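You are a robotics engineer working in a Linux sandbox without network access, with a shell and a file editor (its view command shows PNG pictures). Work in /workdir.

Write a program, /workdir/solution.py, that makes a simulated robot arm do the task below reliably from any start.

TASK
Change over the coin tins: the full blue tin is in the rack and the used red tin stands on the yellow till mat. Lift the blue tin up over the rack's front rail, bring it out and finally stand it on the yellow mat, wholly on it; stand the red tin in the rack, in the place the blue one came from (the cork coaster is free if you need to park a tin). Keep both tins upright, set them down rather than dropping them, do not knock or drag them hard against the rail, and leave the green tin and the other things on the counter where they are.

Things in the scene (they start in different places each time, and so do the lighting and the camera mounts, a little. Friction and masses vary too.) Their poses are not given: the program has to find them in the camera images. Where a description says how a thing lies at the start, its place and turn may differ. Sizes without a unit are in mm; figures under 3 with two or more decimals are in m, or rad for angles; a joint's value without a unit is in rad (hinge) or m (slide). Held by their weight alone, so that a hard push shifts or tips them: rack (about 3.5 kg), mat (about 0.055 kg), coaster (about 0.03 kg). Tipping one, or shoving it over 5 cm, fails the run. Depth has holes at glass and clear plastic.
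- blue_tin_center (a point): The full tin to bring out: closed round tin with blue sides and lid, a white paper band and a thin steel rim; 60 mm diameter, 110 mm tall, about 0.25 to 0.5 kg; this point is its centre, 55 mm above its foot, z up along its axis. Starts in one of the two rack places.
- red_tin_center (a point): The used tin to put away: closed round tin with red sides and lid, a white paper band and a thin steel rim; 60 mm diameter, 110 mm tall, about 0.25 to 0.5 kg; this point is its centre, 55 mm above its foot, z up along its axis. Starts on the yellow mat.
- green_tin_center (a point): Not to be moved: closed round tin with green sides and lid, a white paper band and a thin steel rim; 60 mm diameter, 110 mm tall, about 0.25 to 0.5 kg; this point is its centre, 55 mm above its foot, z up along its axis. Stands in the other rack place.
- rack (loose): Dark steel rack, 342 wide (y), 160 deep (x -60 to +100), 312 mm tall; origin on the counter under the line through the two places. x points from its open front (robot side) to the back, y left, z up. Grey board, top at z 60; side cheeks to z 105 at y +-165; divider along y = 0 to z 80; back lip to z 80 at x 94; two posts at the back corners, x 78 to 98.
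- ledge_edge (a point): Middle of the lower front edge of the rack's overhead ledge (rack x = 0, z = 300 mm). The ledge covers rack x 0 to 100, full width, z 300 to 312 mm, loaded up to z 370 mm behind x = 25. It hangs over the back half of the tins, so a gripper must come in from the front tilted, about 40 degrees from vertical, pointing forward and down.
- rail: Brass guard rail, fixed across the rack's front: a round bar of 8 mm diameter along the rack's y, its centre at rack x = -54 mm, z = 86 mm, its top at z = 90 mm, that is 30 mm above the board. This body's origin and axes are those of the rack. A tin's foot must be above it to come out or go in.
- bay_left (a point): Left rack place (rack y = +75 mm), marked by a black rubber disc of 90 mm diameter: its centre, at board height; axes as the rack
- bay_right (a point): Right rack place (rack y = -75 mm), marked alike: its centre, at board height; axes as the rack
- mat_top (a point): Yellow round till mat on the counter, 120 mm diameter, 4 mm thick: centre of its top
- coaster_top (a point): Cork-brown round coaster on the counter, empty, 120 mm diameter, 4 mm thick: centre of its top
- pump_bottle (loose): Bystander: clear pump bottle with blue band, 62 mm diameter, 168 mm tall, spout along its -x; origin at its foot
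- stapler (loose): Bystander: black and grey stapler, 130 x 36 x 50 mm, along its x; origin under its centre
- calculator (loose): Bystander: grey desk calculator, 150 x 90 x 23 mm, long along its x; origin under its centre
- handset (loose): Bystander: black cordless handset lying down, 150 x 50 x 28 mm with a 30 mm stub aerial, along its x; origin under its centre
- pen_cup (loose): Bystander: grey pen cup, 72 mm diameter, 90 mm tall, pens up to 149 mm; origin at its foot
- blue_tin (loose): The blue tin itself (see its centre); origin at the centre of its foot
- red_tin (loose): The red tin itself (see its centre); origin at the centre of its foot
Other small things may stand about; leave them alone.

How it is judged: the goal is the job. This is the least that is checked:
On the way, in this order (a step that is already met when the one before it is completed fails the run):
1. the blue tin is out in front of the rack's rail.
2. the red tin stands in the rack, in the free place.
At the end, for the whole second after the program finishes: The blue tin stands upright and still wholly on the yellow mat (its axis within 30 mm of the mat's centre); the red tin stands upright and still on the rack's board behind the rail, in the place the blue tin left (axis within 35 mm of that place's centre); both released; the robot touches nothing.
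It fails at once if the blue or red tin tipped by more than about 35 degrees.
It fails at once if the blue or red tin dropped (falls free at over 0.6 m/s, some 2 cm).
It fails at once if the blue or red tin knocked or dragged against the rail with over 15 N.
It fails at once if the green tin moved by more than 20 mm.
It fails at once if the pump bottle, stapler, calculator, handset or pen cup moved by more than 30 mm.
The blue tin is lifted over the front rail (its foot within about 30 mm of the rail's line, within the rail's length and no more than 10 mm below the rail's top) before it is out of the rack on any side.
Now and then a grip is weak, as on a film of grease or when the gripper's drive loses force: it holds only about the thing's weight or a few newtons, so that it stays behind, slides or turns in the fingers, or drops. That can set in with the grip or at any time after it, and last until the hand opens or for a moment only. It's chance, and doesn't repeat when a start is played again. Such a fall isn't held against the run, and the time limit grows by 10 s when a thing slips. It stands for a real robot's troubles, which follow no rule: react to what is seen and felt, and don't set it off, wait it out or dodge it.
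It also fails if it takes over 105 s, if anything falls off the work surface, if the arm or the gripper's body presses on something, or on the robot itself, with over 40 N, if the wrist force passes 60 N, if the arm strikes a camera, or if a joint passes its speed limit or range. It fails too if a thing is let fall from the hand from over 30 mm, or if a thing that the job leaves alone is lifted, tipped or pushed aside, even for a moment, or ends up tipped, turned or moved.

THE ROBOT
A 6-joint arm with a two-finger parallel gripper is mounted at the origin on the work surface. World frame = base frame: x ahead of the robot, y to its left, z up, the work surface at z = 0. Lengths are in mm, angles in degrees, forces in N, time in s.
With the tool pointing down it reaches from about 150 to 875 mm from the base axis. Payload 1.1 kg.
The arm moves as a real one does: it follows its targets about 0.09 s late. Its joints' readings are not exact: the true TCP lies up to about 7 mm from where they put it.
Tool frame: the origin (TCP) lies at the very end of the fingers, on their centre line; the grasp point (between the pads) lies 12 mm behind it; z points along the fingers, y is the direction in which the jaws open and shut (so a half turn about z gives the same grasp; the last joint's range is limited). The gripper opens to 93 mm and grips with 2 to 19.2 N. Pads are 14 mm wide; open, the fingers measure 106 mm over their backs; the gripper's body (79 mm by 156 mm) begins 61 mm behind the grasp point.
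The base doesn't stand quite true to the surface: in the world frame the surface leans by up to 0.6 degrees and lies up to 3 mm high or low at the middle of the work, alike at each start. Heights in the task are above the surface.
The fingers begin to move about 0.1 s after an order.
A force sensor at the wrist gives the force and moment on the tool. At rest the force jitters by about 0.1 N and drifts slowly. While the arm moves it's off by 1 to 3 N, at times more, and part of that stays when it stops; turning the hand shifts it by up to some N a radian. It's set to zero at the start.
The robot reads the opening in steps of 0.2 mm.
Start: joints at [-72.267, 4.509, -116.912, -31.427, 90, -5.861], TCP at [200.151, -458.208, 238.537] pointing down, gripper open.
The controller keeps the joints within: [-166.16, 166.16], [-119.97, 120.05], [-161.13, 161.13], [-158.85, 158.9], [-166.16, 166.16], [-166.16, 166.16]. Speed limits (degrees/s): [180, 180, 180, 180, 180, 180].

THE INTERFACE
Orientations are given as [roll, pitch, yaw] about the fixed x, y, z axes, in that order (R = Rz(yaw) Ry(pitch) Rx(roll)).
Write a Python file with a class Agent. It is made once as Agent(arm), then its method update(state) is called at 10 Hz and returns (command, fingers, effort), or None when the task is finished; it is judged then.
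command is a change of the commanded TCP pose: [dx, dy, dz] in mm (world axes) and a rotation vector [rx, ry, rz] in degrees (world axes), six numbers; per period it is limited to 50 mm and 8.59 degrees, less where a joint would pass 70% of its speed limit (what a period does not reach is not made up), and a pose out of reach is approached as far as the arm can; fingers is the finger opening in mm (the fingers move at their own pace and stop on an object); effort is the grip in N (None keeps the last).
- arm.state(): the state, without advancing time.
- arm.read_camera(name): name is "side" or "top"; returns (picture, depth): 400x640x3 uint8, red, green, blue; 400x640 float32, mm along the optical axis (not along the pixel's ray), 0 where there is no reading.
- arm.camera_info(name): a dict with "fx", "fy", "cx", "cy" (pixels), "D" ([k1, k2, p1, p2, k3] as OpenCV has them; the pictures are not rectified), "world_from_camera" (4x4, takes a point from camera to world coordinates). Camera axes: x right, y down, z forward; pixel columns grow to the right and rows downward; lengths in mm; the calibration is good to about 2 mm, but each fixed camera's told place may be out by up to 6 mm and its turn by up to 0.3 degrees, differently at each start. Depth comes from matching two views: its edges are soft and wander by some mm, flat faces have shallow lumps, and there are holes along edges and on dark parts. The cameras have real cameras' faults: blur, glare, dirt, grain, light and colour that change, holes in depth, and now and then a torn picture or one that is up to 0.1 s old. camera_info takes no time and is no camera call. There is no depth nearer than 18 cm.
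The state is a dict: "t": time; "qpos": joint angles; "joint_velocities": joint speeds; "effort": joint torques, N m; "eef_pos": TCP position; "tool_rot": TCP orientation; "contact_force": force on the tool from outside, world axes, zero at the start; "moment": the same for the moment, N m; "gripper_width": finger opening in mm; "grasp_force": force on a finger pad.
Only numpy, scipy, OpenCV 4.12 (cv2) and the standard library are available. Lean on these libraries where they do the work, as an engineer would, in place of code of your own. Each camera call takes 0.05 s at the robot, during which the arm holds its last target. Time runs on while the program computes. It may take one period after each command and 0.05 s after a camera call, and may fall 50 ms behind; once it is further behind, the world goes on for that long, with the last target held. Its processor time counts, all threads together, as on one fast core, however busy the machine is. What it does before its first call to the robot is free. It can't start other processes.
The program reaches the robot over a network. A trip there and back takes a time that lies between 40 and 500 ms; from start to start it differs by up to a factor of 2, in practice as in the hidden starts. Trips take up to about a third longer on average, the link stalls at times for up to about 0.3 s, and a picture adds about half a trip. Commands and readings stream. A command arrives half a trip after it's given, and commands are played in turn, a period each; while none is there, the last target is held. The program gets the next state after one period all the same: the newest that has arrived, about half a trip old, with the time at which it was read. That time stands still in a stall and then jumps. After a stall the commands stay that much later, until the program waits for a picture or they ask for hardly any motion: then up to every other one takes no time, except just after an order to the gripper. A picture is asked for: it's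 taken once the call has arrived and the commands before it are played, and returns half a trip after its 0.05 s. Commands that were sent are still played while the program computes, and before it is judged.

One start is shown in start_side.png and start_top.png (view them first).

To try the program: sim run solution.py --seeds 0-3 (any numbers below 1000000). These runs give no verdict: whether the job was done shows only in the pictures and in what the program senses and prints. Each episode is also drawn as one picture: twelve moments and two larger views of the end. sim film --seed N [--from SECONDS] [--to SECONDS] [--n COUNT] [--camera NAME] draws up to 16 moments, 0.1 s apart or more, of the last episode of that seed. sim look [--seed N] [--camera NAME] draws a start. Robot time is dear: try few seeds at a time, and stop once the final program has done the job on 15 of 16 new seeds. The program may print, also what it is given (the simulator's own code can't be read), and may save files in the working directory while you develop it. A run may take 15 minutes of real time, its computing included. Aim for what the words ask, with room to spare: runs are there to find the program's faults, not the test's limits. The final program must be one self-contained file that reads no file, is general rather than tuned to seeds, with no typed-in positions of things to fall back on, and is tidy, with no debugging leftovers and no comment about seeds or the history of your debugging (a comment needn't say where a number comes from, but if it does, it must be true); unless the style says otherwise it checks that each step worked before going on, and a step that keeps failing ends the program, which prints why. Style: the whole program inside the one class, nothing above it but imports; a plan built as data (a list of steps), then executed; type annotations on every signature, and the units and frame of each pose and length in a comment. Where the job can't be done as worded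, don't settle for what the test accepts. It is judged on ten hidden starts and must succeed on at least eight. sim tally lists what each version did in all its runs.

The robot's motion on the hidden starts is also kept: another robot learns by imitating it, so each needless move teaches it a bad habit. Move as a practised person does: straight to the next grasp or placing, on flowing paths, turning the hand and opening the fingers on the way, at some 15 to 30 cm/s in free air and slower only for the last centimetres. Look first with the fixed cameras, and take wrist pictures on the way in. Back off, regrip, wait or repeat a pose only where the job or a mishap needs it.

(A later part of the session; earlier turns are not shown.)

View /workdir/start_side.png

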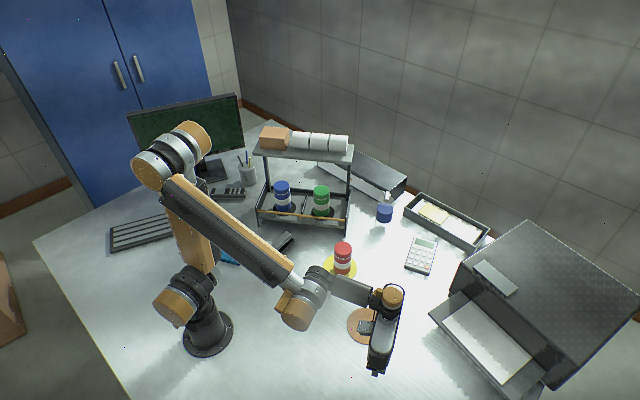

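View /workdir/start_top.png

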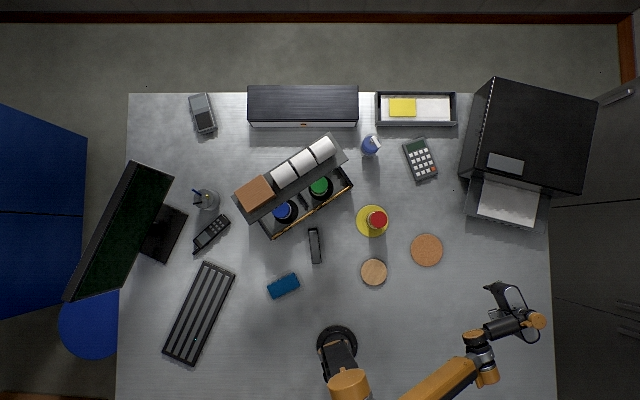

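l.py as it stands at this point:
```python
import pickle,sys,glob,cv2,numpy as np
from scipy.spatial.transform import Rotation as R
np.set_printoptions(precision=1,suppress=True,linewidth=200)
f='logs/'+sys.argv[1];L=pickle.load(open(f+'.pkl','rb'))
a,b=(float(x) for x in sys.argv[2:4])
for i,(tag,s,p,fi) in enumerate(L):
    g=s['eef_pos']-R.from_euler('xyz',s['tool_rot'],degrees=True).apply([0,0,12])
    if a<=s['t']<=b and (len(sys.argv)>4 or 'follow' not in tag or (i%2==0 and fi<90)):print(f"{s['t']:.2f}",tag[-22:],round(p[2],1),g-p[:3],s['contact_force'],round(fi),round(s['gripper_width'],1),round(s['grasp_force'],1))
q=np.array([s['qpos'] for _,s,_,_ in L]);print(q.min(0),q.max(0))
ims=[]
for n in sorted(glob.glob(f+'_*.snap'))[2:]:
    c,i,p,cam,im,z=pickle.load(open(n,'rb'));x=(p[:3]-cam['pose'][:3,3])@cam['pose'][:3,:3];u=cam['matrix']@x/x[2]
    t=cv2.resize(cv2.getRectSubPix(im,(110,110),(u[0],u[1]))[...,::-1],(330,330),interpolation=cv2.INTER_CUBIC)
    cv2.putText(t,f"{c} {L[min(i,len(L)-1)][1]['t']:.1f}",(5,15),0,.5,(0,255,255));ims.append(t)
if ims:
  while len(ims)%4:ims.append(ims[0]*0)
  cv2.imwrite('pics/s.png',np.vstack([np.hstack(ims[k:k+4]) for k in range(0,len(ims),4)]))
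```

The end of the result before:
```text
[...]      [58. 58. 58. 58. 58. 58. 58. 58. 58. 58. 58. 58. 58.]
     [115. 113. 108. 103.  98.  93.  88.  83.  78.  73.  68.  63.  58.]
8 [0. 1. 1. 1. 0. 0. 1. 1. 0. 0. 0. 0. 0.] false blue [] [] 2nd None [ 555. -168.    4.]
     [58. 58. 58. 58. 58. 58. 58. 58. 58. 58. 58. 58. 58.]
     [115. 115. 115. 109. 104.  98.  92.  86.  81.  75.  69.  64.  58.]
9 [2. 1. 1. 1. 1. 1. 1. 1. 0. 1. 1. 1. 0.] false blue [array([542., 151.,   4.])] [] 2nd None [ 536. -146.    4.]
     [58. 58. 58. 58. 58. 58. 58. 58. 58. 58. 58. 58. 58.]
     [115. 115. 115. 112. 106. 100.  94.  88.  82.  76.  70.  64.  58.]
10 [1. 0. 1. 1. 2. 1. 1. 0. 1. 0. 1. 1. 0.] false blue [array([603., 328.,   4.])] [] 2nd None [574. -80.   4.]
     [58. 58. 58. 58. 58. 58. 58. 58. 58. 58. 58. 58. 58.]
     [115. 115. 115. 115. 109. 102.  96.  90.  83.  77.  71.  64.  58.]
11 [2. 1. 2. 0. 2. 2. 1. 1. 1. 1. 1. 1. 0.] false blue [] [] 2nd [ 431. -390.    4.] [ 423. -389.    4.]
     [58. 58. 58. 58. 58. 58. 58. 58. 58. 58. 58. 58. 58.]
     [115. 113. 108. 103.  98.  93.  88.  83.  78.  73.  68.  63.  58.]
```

```bash
cd /workdir; rm logs/*; cat solution.py dbg.txt > dev.py; sim run dev.py --seeds 8-15 | grep -v drawn | sed 's/(forces.*limit)//'
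```

```text
seed 8: ran (29.54 s, 0.38 s of it while the program computed)
  peaks : {'wrist_N': 10.79, 'joint_speed': 0.31}
  printed:
    lid 222.5947596476684
    Done: the blue tin is on the mat and the red tin is in the rack.
    17090_2384 miss [ 1. -1.  0.] [ 4. 72. 60.] q34 [-150. -130.] {'mat': (579, -17), 'coaster': (538, -34), 'bay': (550, 25)}
seed 9: ran (28.87 s, 0.51 s of it while the program computed)
  peaks : {'wrist_N': 11.69, 'joint_speed': 0.32}
  printed:
    lid 221.78033465030126
    Done: the blue tin is on the mat and the red tin is in the rack.
    17090_7108 miss [ 1. -1.  0.] [-7. 73. 60.] q34 [-146. -127.] {'mat': (554, -15), 'coaster': (610, -38), 'bay': (556, 15)}
seed 10: ran (34.85 s, 0.39 s of it while the program computed)
  peaks : {'wrist_N': 13.64, 'joint_speed': 0.54}
  printed:
    lid 175.44785070488797
    13.5 s, move_tin blue mat, try 1: the tin slipped out of the fingers
    lid 224.1019955726614
    Done: the blue tin is on the mat and the red tin is in the rack.
    17090_8727 miss [ 4. -4.  0.] [ 3. 72. 60.] q34 [-148. -135.] {'mat': (575, -43), 'coaster': (505, -24), 'bay': (603, 21)}
seed 11: ran (35.98 s, 0.38 s of it while the program computed)
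  peaks : {'wrist_N': 12.66, 'joint_speed': 0.28}
  printed:
    lid 172.47148831292407
    14.7 s, move_tin blue mat, try 1: the tin slipped out of the fingers
    lid 224.4642623959785
    Done: the blue tin is on the mat and the red tin is in the rack.
    17090_3764 miss [5. 1. 0.] [-1. 75. 60.] q34 [-144. -129.] {'mat': (578, -8), 'coaster': (542, -31), 'bay': (684, 28)}
seed 12: ran (29.07 s, 0.4 s of it while the program computed)
  peaks : {'wrist_N': 11.96, 'joint_speed': 0.42}
  printed:
    lid 223.19931195007553
    Done: the blue tin is on the mat and the red tin is in the rack.
    17127_653 miss [ 2. -5.  0.] [ 2. 72. 60.] q34 [-145. -124.] {'mat': (585, -35), 'coaster': (577, -18), 'bay': (612, 24)}
seed 13: ran (28.47 s, 0.35 s of it while the program computed)
  peaks : {'wrist_N': 16.4, 'joint_speed': 0.41}
  printed:
    lid 222.58094988391667
    Done: the blue tin is on the mat and the red tin is in the rack.
    17129_6479 miss [ 1. -1.  0.] [ 2. 73. 60.] q34 [-146. -139.] {'mat': (512, -23), 'coaster': (482, -2), 'bay': (601, 20)}
seed 14: ran (29.76 s, 0.41 s of it while the program computed)
  peaks : {'wrist_N': 13.95, 'joint_speed': 0.38}
  printed:
    lid 225.83364995990985
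    Done: the blue tin is on the mat and the red tin is in the rack.
    17149_1569 miss [4. 0. 0.] [  4. -77.  60.] q34 [-151. -144.] {'mat': (455, -7), 'coaster': (495, -35), 'bay': (624, 2)}
seed 15: ran (33.75 s, 0.28 s of it while the program computed)
  peaks : {'wrist_N': 12.75, 'joint_speed': 0.31}
  printed:
    lid 175.5425058906867
    14.3 s, move_tin blue mat, try 1: the tin slipped out of the fingers
    lid 224.88078224011315
    Done: the blue tin is on the mat and the red tin is in the rack.
    17150_2081 miss [ 1. -1.  0.] [ 1. 73. 60.] q34 [-147. -135.] {'mat': (524, -8), 'coaster': (502, -31), 'bay': (644, 19)}
8 run
```

```bash
cd /workdir; python3 l.py 17090_8727 11 21 a; python3 l.py 17090_3764 12.5 15 a;python3 l.py 17150_2081 12 14.5 a; python3 l.py 17090_7108 18 29 a
```

```bash
cd /workdir; cp $(ls -t pics/film_*_9.png|head -1) pics/f.png
```

View /workdir/pics/f.png

```text
11.03 grip 138.0 [-5.4 -2.8  7.5] [-0.  -0.6 -1. ] 78 93.0 0.0
11.13 grip 138.0 [-2.1 -1.5  3.4] [ 0.7 -0.3  0.2] 67 93.0 0.0
11.24 grip 138.0 [-0.5 -0.9  1.4] [ 0.4 -0.3 -0.3] 57 93.0 0.0
11.32 grip 138.0 [-0.1 -0.7  1.1] [ 0.2 -0.3 -0.2] 45 93.0 0.0
11.44 grip/wait_for 138.0 [ 0.1 -0.7  1.1] [ 0.1 -0.3 -0. ] 45 80.0 0.0
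11.54 grip/wait_for 138.0 [ 0.1 -0.6  1.1] [ 0.1 -0.3 -0.1] 45 68.4 0.0
11.62 lift_above_rail/travel 138.6 [ 0.1 -0.6  0.5] [ 0.3 -0.3  0.6] 45 59.7 19.2
11.74 lift_above_rail/travel 141.6 [ 0.1 -0.5 -2.5] [ 0.2 -0.3  0.5] 45 59.7 19.2
11.82 lift_above_rail/travel 149.1 [  0.2  -0.5 -10. ] [-0.2 -0.2  0.5] 45 59.7 11.8
11.94 lift_above_rail/travel 161.0 [  0.2  -0.5 -22. ] [ 0.  -0.3  0.3] 45 59.7 7.5
12.04 lift_above_rail/travel 174.2 [  0.1  -0.5 -35.2] [ 0.6 -0.1 -1.1] 45 59.7 7.5
12.12 lift_above_rail/travel 184.6 [  0.3  -0.5 -42.9] [ 0.5  0.1 -1.2] 45 59.7 7.5
12.23 lift_above_rail/travel 190.1 [  0.3  -0.5 -39.3] [ 0.5 -0.3 -1.1] 45 59.7 7.5
12.31 lift_above_rail/travel 191.9 [  0.4  -0.4 -31.7] [-0.1 -0.1 -1. ] 45 59.7 7.5
12.43 lift_above_rail/travel 192.0 [  0.7  -0.4 -15.1] [ 0.1 -0.9  0.8] 45 52.7 0.0
12.53 lift_above_rail 192.0 [ 0.8 -0.4 -5.4] [-0.1 -0.6  0.3] 45 46.1 0.0
12.96 _above_rail/check_hold 196.6 [ 0.1 -0.5 -4. ] [ 0.5 -0.2 -0. ] 93 44.9 0.0
12.96 _above_rail/check_hold 200.6 [ 0.1 -0.5 -8. ] [ 0.5 -0.2 -0. ] 93 44.9 0.0
13.17 _above_rail/check_hold 202.6 [  0.1  -0.5 -10. ] [ 0.5 -0.4 -0.1] 93 44.9 0.0
13.26 _hold/release/wait_for 202.6 [ 0.1 -0.6 -9.9] [ 0.6 -0.1 -0.7] 93 44.9 0.0
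13.37 _hold/release/wait_for 202.6 [ 0.  -0.6 -6. ] [ 0.1 -0.2 -0.2] 93 59.1 0.0
13.47 reach/travel 202.4 [-0.1 -0.4 -1.3] [ 0.6 -0.7  0.2] 93 85.0 0.0
14.20 reach/travel 201.3 [-0.6  0.2  2.2] [ 0.2 -0.3  0.1] 93 93.0 0.0
14.30 reach/travel 198.0 [-1.1  1.1  5.6] [ 0.3 -0.1 -0. ] 93 93.0 0.0
14.41 reach/travel 192.4 [-1.5  1.7 11.3] [-0.1 -0.  -0. ] 93 93.0 0.0
14.49 reach/travel 185.4 [-1.4  1.7 17.8] [ 0.2 -0.2 -0.1] 93 93.0 0.0
14.59 reach/travel 177.9 [-0.9  1.1 23.7] [ 0.4 -0.3 -0.1] 93 93.0 0.0
14.71 reach/travel 170.4 [-0.2  0.1 26.5] [ 0.2 -0.1 -0.2] 93 93.0 0.0
14.80 reach/travel 162.9 [ 0.1 -0.4 28.1] [ 0.1 -0.2 -0.8] 93 93.0 0.0
14.91 reach/travel 155.4 [ 0.2 -0.7 27.4] [ 0.5 -0.3 -0.6] 93 93.0 0.0
15.01 reach/travel 148.3 [ 0.2 -0.7 26.9] [ 0.4 -0.3 -0.3] 93 93.0 0.0
15.10 reach/travel 142.7 [ 0.2 -0.7 25.7] [ 1.  -0.3 -0.2] 93 93.0 0.0
15.21 reach/travel 139.4 [ 0.2 -0.7 21. ] [ 0.  -0.  -0.1] 93 93.0 0.0
15.29 reach/travel 138.2 [ 0.2 -0.7 16. ] [ 0.   0.2 -0.5] 93 93.0 0.0
15.40 reach/travel 138.0 [ 0.2 -0.7  8.9] [ 0.2 -0.1 -0.3] 93 93.0 0.0
15.49 grip 138.0 [ 0.1 -0.7  4.3] [ 0.2 -0.1 -0.3] 78 93.0 0.0
15.58 grip 138.0 [ 0.1 -0.7  1.8] [ 0.4 -0.5 -0.2] 67 93.0 0.0
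15.68 grip 138.0 [ 0.2 -0.7  1.1] [ 0.4 -0.5 -0.1] 57 93.0 0.0
15.78 grip 138.0 [ 0.2 -0.6  1. ] [ 0.4 -0.5 -0.3] 45 93.0 0.0
15.91 grip/wait_for 138.0 [ 0.3 -0.6  1. ] [ 0.4 -0.6 -0.1] 45 80.0 0.0
16.01 grip/wait_for 138.0 [ 0.3 -0.6  1. ] [ 0.4 -0.4 -0.2] 45 68.4 0.0
16.11 lift_above_rail/travel 138.5 [ 0.3 -0.6  0.5] [ 0.6 -0.8 -0.1] 45 59.7 19.2
16.21 lift_above_rail/travel 141.6 [ 0.3 -0.6 -2.5] [ 0.5 -0.7  0.1] 45 59.7 19.2
16.31 lift_above_rail/travel 149.1 [  0.3  -0.6 -10.1] [ 0.4 -0.6  0.2] 45 59.7 19.2
16.38 lift_above_rail/travel 161.0 [  0.3  -0.6 -21.9] [ 0.4 -0.8  0.2] 45 59.7 19.2
16.50 lift_above_rail/travel 174.2 [  0.2  -0.6 -35.2] [ 1.3 -0.4 -0.8] 45 59.7 19.2
16.60 lift_above_rail/travel 184.5 [ -0.3  -0.8 -43.9] [ 0.3 -0.2 -4.4] 45 59.7 19.2
16.71 lift_above_rail/travel 190.1 [ -0.3  -0.8 -39.8] [-0.  -0.  -3.8] 45 59.7 19.2
16.80 lift_above_rail/travel 191.8 [  0.1  -0.7 -29.3] [ 0.7  0.6 -3.5] 45 59.7 19.2
16.88 lift_above_rail/travel 192.0 [  0.2  -0.7 -19.3] [ 0.3 -0.1 -3.3] 45 59.7 19.2
17.01 lift_above_rail 192.0 [ 0.4 -0.6 -5.2] [ 0.3 -0.1 -3.3] 45 59.7 19.2
17.43 carry 192.0 [ 0.6 -0.5  0.2] [ 0.1 -0.5 -3.8] 45 59.7 19.2
17.51 carry 192.0 [3.4 0.5 0.2] [ 0.3 -0.5 -3.8] 45 59.7 19.2
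17.63 carry 192.0 [10.4  3.2  0.2] [ 0.2 -0.5 -3.7] 45 59.7 19.2
17.73 carry 192.0 [21.4  7.4  0.4] [ 0.5 -0.4 -3.7] 45 59.7 19.2
17.82 carry 192.0 [33.2 12.   0.5] [ 0.4 -0.  -3.6] 45 59.7 19.2
17.91 carry 192.1 [43.8 16.1  0.5] [ 1.1 -0.8 -3.9] 45 59.7 19.2
18.02 carry 192.3 [48.9 18.   0.3] [ 0.7 -0.1 -3.4] 45 59.7 19.2
18.13 carry 192.6 [48.4 18.8  0. ] [ 0.8 -0.4 -3.4] 45 59.7 19.2
18.22 carry 193.5 [48.4 24.6 -0.7] [ 0.9 -0.8 -4. ] 45 59.7 19.2
18.32 carry 195.0 [42.2 35.9 -2. ] [-0.6 -0.6 -3.7] 45 59.7 19.2
18.43 carry 197.2 [31.5 52.7 -3.9] [ 0.1 -0.1 -3.4] 45 59.7 19.2
18.51 carry 199.7 [23.3 72.7 -6. ] [ 0.4 -0.7 -4. ] 45 59.7 19.2
18.63 carry 202.3 [12.8 84.  -7.3] [-0.6 -0.4 -4.9] 45 59.7 19.2
18.73 carry 205.0 [ 9.6 94.7 -8.3] [ 0.3  1.  -4.2] 45 59.7 19.2
18.83 carry 207.6 [ 8.  95.8 -8.4] [ 0.3 -0.  -5.3] 45 59.7 19.2
18.93 carry 210.2 [ 7.8 96.1 -8.4] [-0.5 -0.4 -3.4] 45 59.7 19.2
19.02 carry 212.8 [  8.3 100.5  -8.5] [ 0.4  0.2 -4.4] 45 59.7 19.2
19.12 carry 215.4 [ 8.1 98.2 -8.2] [-0.5  0.2 -4.1] 45 59.7 19.2
19.23 carry 218.0 [ 8.  95.9 -7.9] [ 1.1 -0.9 -3.6] 45 59.7 19.2
19.33 carry 220.2 [ 8.  96.  -7.6] [ 0.2 -0.2 -4.2] 45 59.7 19.2
19.43 carry 221.8 [ 7.9 96.  -6.6] [ 0.6 -0.1 -2.5] 45 59.7 19.2
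19.52 carry 222.6 [ 7.3 98.6 -5.7] [-0.9 -0.6 -3.5] 45 59.7 19.2
19.62 carry 222.8 [ 7.2 98.8 -3.5] [-0.4 -0.4 -3.5] 45 59.7 19.2
19.73 carry 222.7 [ 7.2 99.  -1.2] [ 1.2  1.  -4.4] 45 59.7 19.2
19.80 carry 221.3 [  7.7 105.3   1.7] [-0.6 -0.4 -2.9] 45 59.7 19.2
19.93 carry 216.2 [ 7.  94.8  8.7] [ 0.3 -0.8 -3.6] 45 59.7 19.2
20.01 carry 206.0 [ 7.3 98.4 18.9] [-0.6 -2.2 -3.7] 45 59.7 19.2
20.13 carry 191.8 [ 6.5 87.3 32.7] [ 0.1 -0.3 -4.4] 45 59.7 19.2
20.21 carry 176.0 [ 6.8 90.7 47.2] [-0.4 -0.  -2.9] 45 59.7 19.2
20.33 carry 160.1 [ 6.2 82.8 56.3] [ 0.8 -0.1 -3.6] 45 59.7 19.2
20.43 carry 145.1 [ 6.  77.2 60.7] [-0.2 -1.  -3. ] 45 59.7 19.2
20.52 carry 132.9 [ 5.2 67.6 59.4] [ 0.3 -0.7 -3.1] 45 59.7 19.2
20.63 carry 124.3 [ 3.7 48.7 50.5] [ 0.4 -0.7 -4.5] 45 59.7 19.2
20.73 carry 118.6 [ 2.3 31.  41.6] [ 0.9 -1.3 -4.4] 45 59.7 19.2
20.82 set_down 114.1 [ 0.8 14.9 31.4] [ 0.6 -1.4 -4.1] 45 59.7 19.2
20.93 set_down 113.0 [-0.2  4.5 19.7] [ 0.4 -0.6 -4. ] 45 59.7 19.2
[ -72.3    4.4 -147.7 -135.1   90.    -9.6] [  14.8   48.6 -117.   -31.4   98.    -4.5]
12.52 grip 138.0 [-0.2 -0.8  1.2] [-0.1  0.  -0. ] 57 93.0 0.0
12.62 grip 138.0 [ 0.1 -0.6  1.1] [-0.3 -0.2  0.1] 45 93.0 0.0
12.72 grip/wait_for 138.0 [ 0.1 -0.6  1.1] [-0. -0.  0.] 45 81.6 0.0
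12.82 grip/wait_for 138.0 [ 0.1 -0.6  1. ] [ 0.2 -0.2  0.1] 45 69.8 0.0
12.93 lift_above_rail/travel 138.5 [ 0.1 -0.6  0.4] [-0.5  0.1  0.2] 45 59.7 19.2
13.01 lift_above_rail/travel 141.6 [ 0.1 -0.5 -2.6] [-0.7  0.1  0.5] 45 59.7 19.2
13.11 lift_above_rail/travel 149.1 [  0.1  -0.5 -10.1] [-0.6 -0.   0.6] 45 59.7 19.2
13.22 lift_above_rail/travel 161.0 [  0.1  -0.5 -22. ] [-0.5  0.2  0.5] 45 59.7 8.7
13.31 lift_above_rail/travel 174.2 [  0.1  -0.5 -35.3] [0.2 0.3 0.3] 45 59.7 8.7
13.40 lift_above_rail/travel 184.5 [  0.2  -0.5 -44. ] [ 0.3  0.5 -1.4] 45 59.7 8.7
13.51 lift_above_rail/travel 190.1 [  0.3  -0.4 -41.2] [-0.4 -0.1 -0.7] 45 59.7 8.7
13.61 lift_above_rail/travel 191.8 [  0.4  -0.4 -30.5] [-0.4  0.8 -0.8] 45 59.7 8.7
13.72 lift_above_rail/travel 192.0 [  0.7  -0.4 -14.3] [-0.2  0.   0.7] 45 50.6 0.0
13.82 lift_above_rail 192.0 [ 0.6 -0.5 -4.9] [-0.8  0.2  0.7] 45 45.8 0.0
14.25 _above_rail/check_hold 196.7 [ 0.2 -0.7 -4. ] [-0.   0.1  0.1] 93 44.9 0.0
14.36 _above_rail/check_hold 200.7 [ 0.2 -0.7 -8. ] [0.1 0.2 0.2] 93 44.9 0.0
14.48 _above_rail/check_hold 202.7 [  0.2  -0.7 -10. ] [-0.1 -0.1  0.2] 93 44.9 0.0
14.57 _hold/release/wait_for 202.7 [ 0.1 -0.8 -9. ] [ 0.2 -0.3 -0.2] 93 47.2 0.0
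14.68 reach/travel 202.4 [ 0.2 -0.8 -3.6] [-0.3  0.1  0.6] 93 72.5 0.0
[ -72.3    0.2 -144.3 -128.9   84.3   -6.7] [  26.7   48.4 -108.   -31.4   94.7    6.8]
12.00 grip 138.0 [-1.1 -1.4  1.9] [-0.7 -0.2  0.1] 57 93.0 0.0
12.09 grip 138.0 [-0.2 -1.   1. ] [-0.6 -0.  -0.1] 45 93.0 0.0
12.19 grip/wait_for 138.0 [ 0.1 -0.7  1. ] [-0.3 -0.3  0.2] 45 93.0 0.0
12.30 grip/wait_for 138.0 [ 0.1 -0.7  1.1] [-0.5 -0.3  0.3] 45 80.0 0.0
12.40 grip/wait_for 138.0 [ 0.2 -0.6  1. ] [-0.7 -0.2  0.3] 45 68.4 0.0
12.50 lift_above_rail/travel 138.5 [ 0.1 -0.5  0.4] [-0.9 -0.3  0.6] 45 59.5 19.2
12.59 lift_above_rail/travel 141.6 [ 0.1 -0.5 -2.6] [-1.  -0.3  0.7] 45 59.5 19.2
12.68 lift_above_rail/travel 149.1 [  0.1  -0.5 -10.1] [-1.  -0.3  0.6] 45 59.7 15.9
12.80 lift_above_rail/travel 161.0 [  0.1  -0.5 -22. ] [-1.  -0.3  0.7] 45 59.7 14.4
12.89 lift_above_rail/travel 174.2 [  0.1  -0.5 -35.2] [-1.1 -0.4  0.5] 45 59.7 14.4
13.00 lift_above_rail/travel 184.5 [  0.1  -0.5 -45.6] [ 0.4 -0.1 -0.8] 45 59.7 14.4
13.10 lift_above_rail/travel 190.1 [  0.2  -0.5 -47.9] [-0.2 -0.  -1.5] 45 59.7 14.4
13.19 lift_above_rail/travel 191.8 [  0.3  -0.5 -41.5] [-0.4  0.  -1. ] 45 59.7 14.4
13.29 lift_above_rail/travel 192.0 [  0.4  -0.4 -28.6] [ 0.1  0.2 -1.4] 45 59.5 14.4
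13.40 lift_above_rail 192.0 [  0.6  -0.4 -13.8] [-0.7  0.1 -0.1] 45 50.2 0.0
13.90 _above_rail/check_hold 196.7 [ 0.1 -0.5 -4. ] [-0.5 -0.1 -0.3] 93 44.9 0.0
14.00 _above_rail/check_hold 200.7 [ 0.1 -0.5 -8. ] [-0.5 -0.2  0.1] 93 44.9 0.0
14.10 _above_rail/check_hold 202.7 [  0.1  -0.5 -10. ] [-0.6 -0.2 -0.7] 93 44.9 0.0
14.18 _hold/release/wait_for 202.7 [-0.  -0.6 -7.9] [-0.2 -0.4 -0.6] 93 51.5 0.0
14.30 reach/travel 202.6 [-0.5 -0.6 -2.3] [-0.1 -0.3  0. ] 93 81.6 0.0
[ -72.3   -0.9 -146.9 -135.2   90.    -7.7] [  14.    48.3 -113.5  -31.4   95.3   -3.4]
18.09 reach/travel 132.1 [ 14.6  -4.  -42.9] [-0.2  0.1 -0.6] 93 93.0 0.0
18.20 reach/travel 144.9 [ 15.8  -1.2 -45.8] [-0.5  0.3 -0.3] 93 93.0 0.0
18.29 reach/travel 154.1 [ 16.6   8.6 -43.5] [ 0.1  0.8 -0.1] 93 93.0 0.0
18.40 reach/travel 158.8 [ 16.5  27.3 -33. ] [-0.1  0.1  0.1] 93 93.0 0.0
18.50 reach/travel 160.0 [ 17.4  50.9 -20.5] [-0.4  0.5  0.2] 93 93.0 0.0
18.59 reach/travel 159.7 [19.  72.8 -9.5] [0.2 1.  0.4] 93 93.0 0.0
18.70 reach/travel 159.0 [19.8 85.6 -0.6] [0.4 0.5 0.2] 93 93.0 0.0
18.78 reach/travel 157.9 [20.6 95.4  2.5] [-0.2 -0.5  0.3] 93 93.0 0.0
18.89 reach/travel 156.7 [20.2 95.   4.8] [0.3 1.2 0. ] 93 93.0 0.0
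19.00 reach/travel 154.8 [19.3 91.4  6.8] [-0.6  0.6 -0. ] 93 93.0 0.0
19.10 reach/travel 150.2 [17.2 85.3 10.5] [-0.5  0.2  0. ] 93 93.0 0.0
19.19 reach/travel 141.5 [12.8 74.  18.1] [-1.1 -0.5  0.4] 93 93.0 0.0
19.30 reach/travel 129.1 [ 5.3 52.2 29. ] [0.3 0.2 1. ] 93 93.0 0.0
19.38 reach/travel 115.3 [-1.2 35.6 40.6] [-0.3 -0.7  0.8] 93 93.0 0.0
19.50 reach/travel 103.0 [-7.2 17.6 45.4] [ 0.  -0.2  0.2] 93 93.0 0.0
19.59 reach/travel 93.5 [-10.2  11.   45. ] [-0.5 -0.7  0.2] 93 93.0 0.0
19.69 reach/travel 87.7 [-11.    8.4  37.7] [-0.2 -0.   0.1] 93 93.0 0.0
19.80 reach/travel 84.7 [-9.8  6.8 25.8] [0.2 0.6 0.1] 93 93.0 0.0
19.90 reach/travel 83.7 [-7.7  4.5 15.5] [-0.  -0.1 -0.2] 93 93.0 0.0
20.00 reach/travel 83.5 [-4.8  2.1  7.8] [-0.3  0.  -0.2] 93 93.0 0.0
20.09 grip 83.5 [-2.4  0.5  3.7] [-0.3  0.  -0.4] 78 93.0 0.0
20.19 grip 83.5 [-0.7 -0.4  1.7] [ 0.   0.1 -0.2] 67 93.0 0.0
20.28 grip 83.5 [-0.1 -0.7  1.2] [-0.   0.2 -0.2] 57 93.0 0.0
20.38 grip 83.5 [ 0.1 -0.7  1.2] [-0.2  0.2  0.1] 45 91.9 0.0
20.50 grip/wait_for 83.5 [ 0.2 -0.6  1.1] [-0.2  0.   0. ] 45 76.2 0.0
20.60 grip/wait_for 83.5 [ 0.2 -0.6  1. ] [-0.3  0.1 -0.1] 45 64.8 0.0
20.68 carry 84.1 [ 0.3 -0.6  0.4] [0.1 0.5 0.2] 45 59.7 19.2
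20.80 carry 87.1 [ 0.3 -0.6 -2.6] [-0.2  0.6  0.4] 45 59.7 19.2
20.86 carry 94.6 [  0.3  -0.6 -10.1] [-0.3  0.6  0.6] 45 59.7 19.2
20.99 carry 106.6 [  0.3  -0.7 -22.1] [-0.1  0.4  0.7] 45 59.7 19.2
21.09 carry 120.8 [  0.4  -3.1 -36.2] [ 0.1  0.1 -3. ] 45 59.7 19.2
21.19 carry 134.8 [  0.4 -10.9 -46.7] [-0.   0.1 -4.1] 45 59.7 19.2
21.29 carry 148.1 [  1.5 -26.8 -49.8] [-0.3  0.1 -4. ] 45 59.7 19.2
21.39 carry 160.6 [  2.9 -47.8 -48.6] [-0.6 -0.4 -2.9] 45 59.7 19.2
21.50 carry 172.9 [  4.2 -66.4 -45.1] [-0.9 -0.6 -3.1] 45 59.7 19.2
21.58 carry 185.2 [  5.2 -81.1 -45.7] [-0.  -0.9 -3. ] 45 59.7 19.2
21.69 carry 197.5 [  5.5 -85.8 -43.9] [-0.4 -0.5 -3.3] 45 59.7 19.2
21.79 carry 208.9 [  5.7 -87.5 -42.9] [ 0.1  0.3 -2.2] 45 59.7 19.2
21.89 carry 217.6 [  5.8 -88.5 -39.3] [ 0.7  0.3 -2.1] 45 59.7 19.2
22.00 carry 222.5 [  5.8 -88.3 -30.8] [-0.7  0.  -1.5] 45 59.7 19.2
22.10 carry 224.0 [  6.  -90.7 -20.4] [-0.3  0.3 -2.6] 45 59.7 19.2
22.19 carry 223.7 [  6.3 -95.2 -10.4] [-0.7  0.1 -2.3] 45 59.7 19.2
22.30 carry 222.3 [  6.3 -94.7  -1.1] [-1.2  0.6 -3. ] 45 59.7 19.2
22.40 carry 220.0 [  6.4 -95.4   4.6] [-0.8 -0.2 -2. ] 45 59.7 19.2
22.50 carry 217.1 [  6.4 -95.5   8. ] [-0.4  1.1 -3. ] 45 59.7 19.2
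22.59 carry 214.0 [  6.5 -97.6  10.3] [ 0.6  0.4 -3.2] 45 59.7 19.2
22.70 carry 210.9 [  6.3 -95.3  11.2] [-0.9 -0.1 -3.5] 45 59.7 19.2
22.79 carry 207.8 [  6.3 -97.3  11.8] [-1.1  0.1 -2.4] 45 59.7 19.2
22.89 carry 205.1 [  4.6 -95.1  11.9] [-0.4  0.8 -3.5] 45 59.7 19.2
22.98 carry 203.2 [ -0.5 -90.3  11.8] [ 0.4  1.9 -3.7] 45 59.7 19.2
23.10 carry 202.2 [-10.5 -73.3   9.2] [-0.8 -0.5 -1.6] 45 59.7 19.2
23.18 carry 202.0 [-23.  -61.9   6.5] [-1.5 -0.3 -2.8] 45 59.7 19.2
23.30 carry 202.0 [-33.9 -44.3   3.4] [-0.7  0.1 -3.5] 45 59.7 19.2
23.39 carry 202.0 [-41.  -37.    2.3] [-0.3 -0.1 -3.5] 45 59.7 19.2
23.50 carry 201.7 [-42.8 -32.1   2.1] [-0.4  0.3 -2.6] 45 59.7 19.2
23.60 carry 199.5 [-41.6 -30.    4.1] [-0.9  0.3 -2.9] 45 59.7 19.2
23.69 carry 194.1 [-37.4 -27.    9.5] [-0.3  0.5 -3.1] 45 59.7 19.2
23.79 carry 186.6 [-28.4 -20.7  16.9] [-0.4  0.6 -3.2] 45 59.7 19.2
23.89 carry 179.5 [-17.8 -13.1  23.3] [-0.5  0.4 -3.2] 45 59.7 19.2
23.98 set_down 175.0 [-9.4 -7.  24.6] [ 0.2 -0.1 -3.1] 45 59.7 19.2
24.10 set_down 170.5 [-2.7 -2.4 21.4] [-0.4  0.6 -3. ] 45 59.7 19.2
24.20 set_down 168.6 [-0.7 -1.  15. ] [-0.2  0.4 -3.3] 45 59.7 19.2
24.30 set_down 164.1 [-0.3 -0.9 13.1] [-0.5  0.3 -3.1] 45 59.7 19.2
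24.40 set_down 159.6 [ 0.1 -0.9 13.8] [ 0.2 -0.  -5.2] 45 59.7 19.2
24.50 set_down 155.1 [ 0.  -1.  14.8] [-0.2  0.1 -3.3] 45 59.7 19.2
24.60 set_down 152.5 [ 0.3 -0.9 15. ] [-0.1  0.1 -2.9] 45 59.7 19.2
24.70 set_down 148.0 [ 0.3 -0.9 14.9] [-0.6  0.4 -2.8] 45 59.7 19.2
24.80 set_down 144.5 [ 0.2 -0.7 13.6] [-0.7  0.4 -2.9] 45 59.7 19.2
24.90 set_down 142.2 [ 0.1 -0.7 12. ] [-0.6  0.4 -3.2] 45 59.7 19.2
24.99 set_down 140.7 [ 0.3 -0.6 10.7] [-0.4  0.2 -2.6] 45 59.7 19.2
25.09 set_down 139.4 [ 0.2 -0.6  7.9] [-0.7  0.3 -2.8] 45 59.7 19.2
25.19 set_down 138.1 [ 0.1 -0.6  5.9] [-0.4  0.6 -2.7] 45 59.7 19.2
25.30 set_down 137.0 [ 0.7 -0.2  6.3] [-1.1  0.7  1.8] 45 59.7 19.2
25.39 set_down 141.7 [1.1 0.  1.5] [-2.   0.6  5.9] 45 59.7 19.2
25.49 release/wait_for 141.7 [1.5 0.2 1.4] [-2.7 -0.2  9.2] 93 59.7 19.2
25.58 release/wait_for 141.7 [2.  0.3 1.4] [-3.3 -0.7 11.7] 93 59.7 19.2
25.70 release/wait_for 141.7 [2.  0.2 1.4] [-1.5 -0.   5.2] 93 59.7 19.2
25.80 release/wait_for 141.7 [ 1.5 -0.5  1.3] [-0.6 -0.3 -0.3] 93 62.9 0.0
25.89 travel 142.0 [ 1.2 -0.3  0.2] [-0.5  0.3  0. ] 93 83.9 0.0
25.99 travel 143.8 [ 2.8  1.1 -1.9] [-0.4  0.1 -0. ] 93 91.9 0.0
26.07 travel 148.3 [ 7.6  4.6 -6.2] [-0.6  0.  -0.1] 93 92.8 0.0
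26.07 travel 155.4 [ 15.5  10.2 -13.3] [-0.6  0.  -0.1] 93 92.8 0.0
26.30 travel 163.9 [ 23.2  16.6 -20.6] [-0.4  0.2 -0.1] 93 93.0 0.0
26.40 travel 172.8 [ 29.9  21.5 -26.8] [-0.2  0.4 -0.6] 93 93.0 0.0
26.50 travel 181.7 [ 33.6  23.9 -30.1] [-0.1  0.5  0.2] 93 93.0 0.0
26.60 travel 190.5 [ 35.1  24.6 -31. ] [-0.1 -0.  -0.6] 93 93.0 0.0
26.69 travel 198.8 [ 35.5  24.8 -31.1] [-0.4 -0.  -0.3] 93 93.0 0.0
26.79 travel 205.2 [ 32.8  22.7 -28.5] [-0.9 -0.8 -0.8] 93 93.0 0.0
26.90 travel 208.7 [ 26.1  17.9 -22.4] [0.  0.4 0.5] 93 93.0 0.0
27.00 travel 209.9 [ 17.8  12.  -14.9] [-0.3  0.3  0.4] 93 93.0 0.0
27.10 travel 210.0 [ 9.7  6.2 -7.3] [ 0.3  0.1 -0.3] 93 93.0 0.0
27.19  210.0 [ 4.4  2.4 -2.1] [-0.4  0.1 -0.3] 93 93.0 0.0
[ -72.3    1.4 -146.4 -127.2   90.   -33. ] [   3.3   49.6 -117.   -31.4  114.6   -4.6]
```

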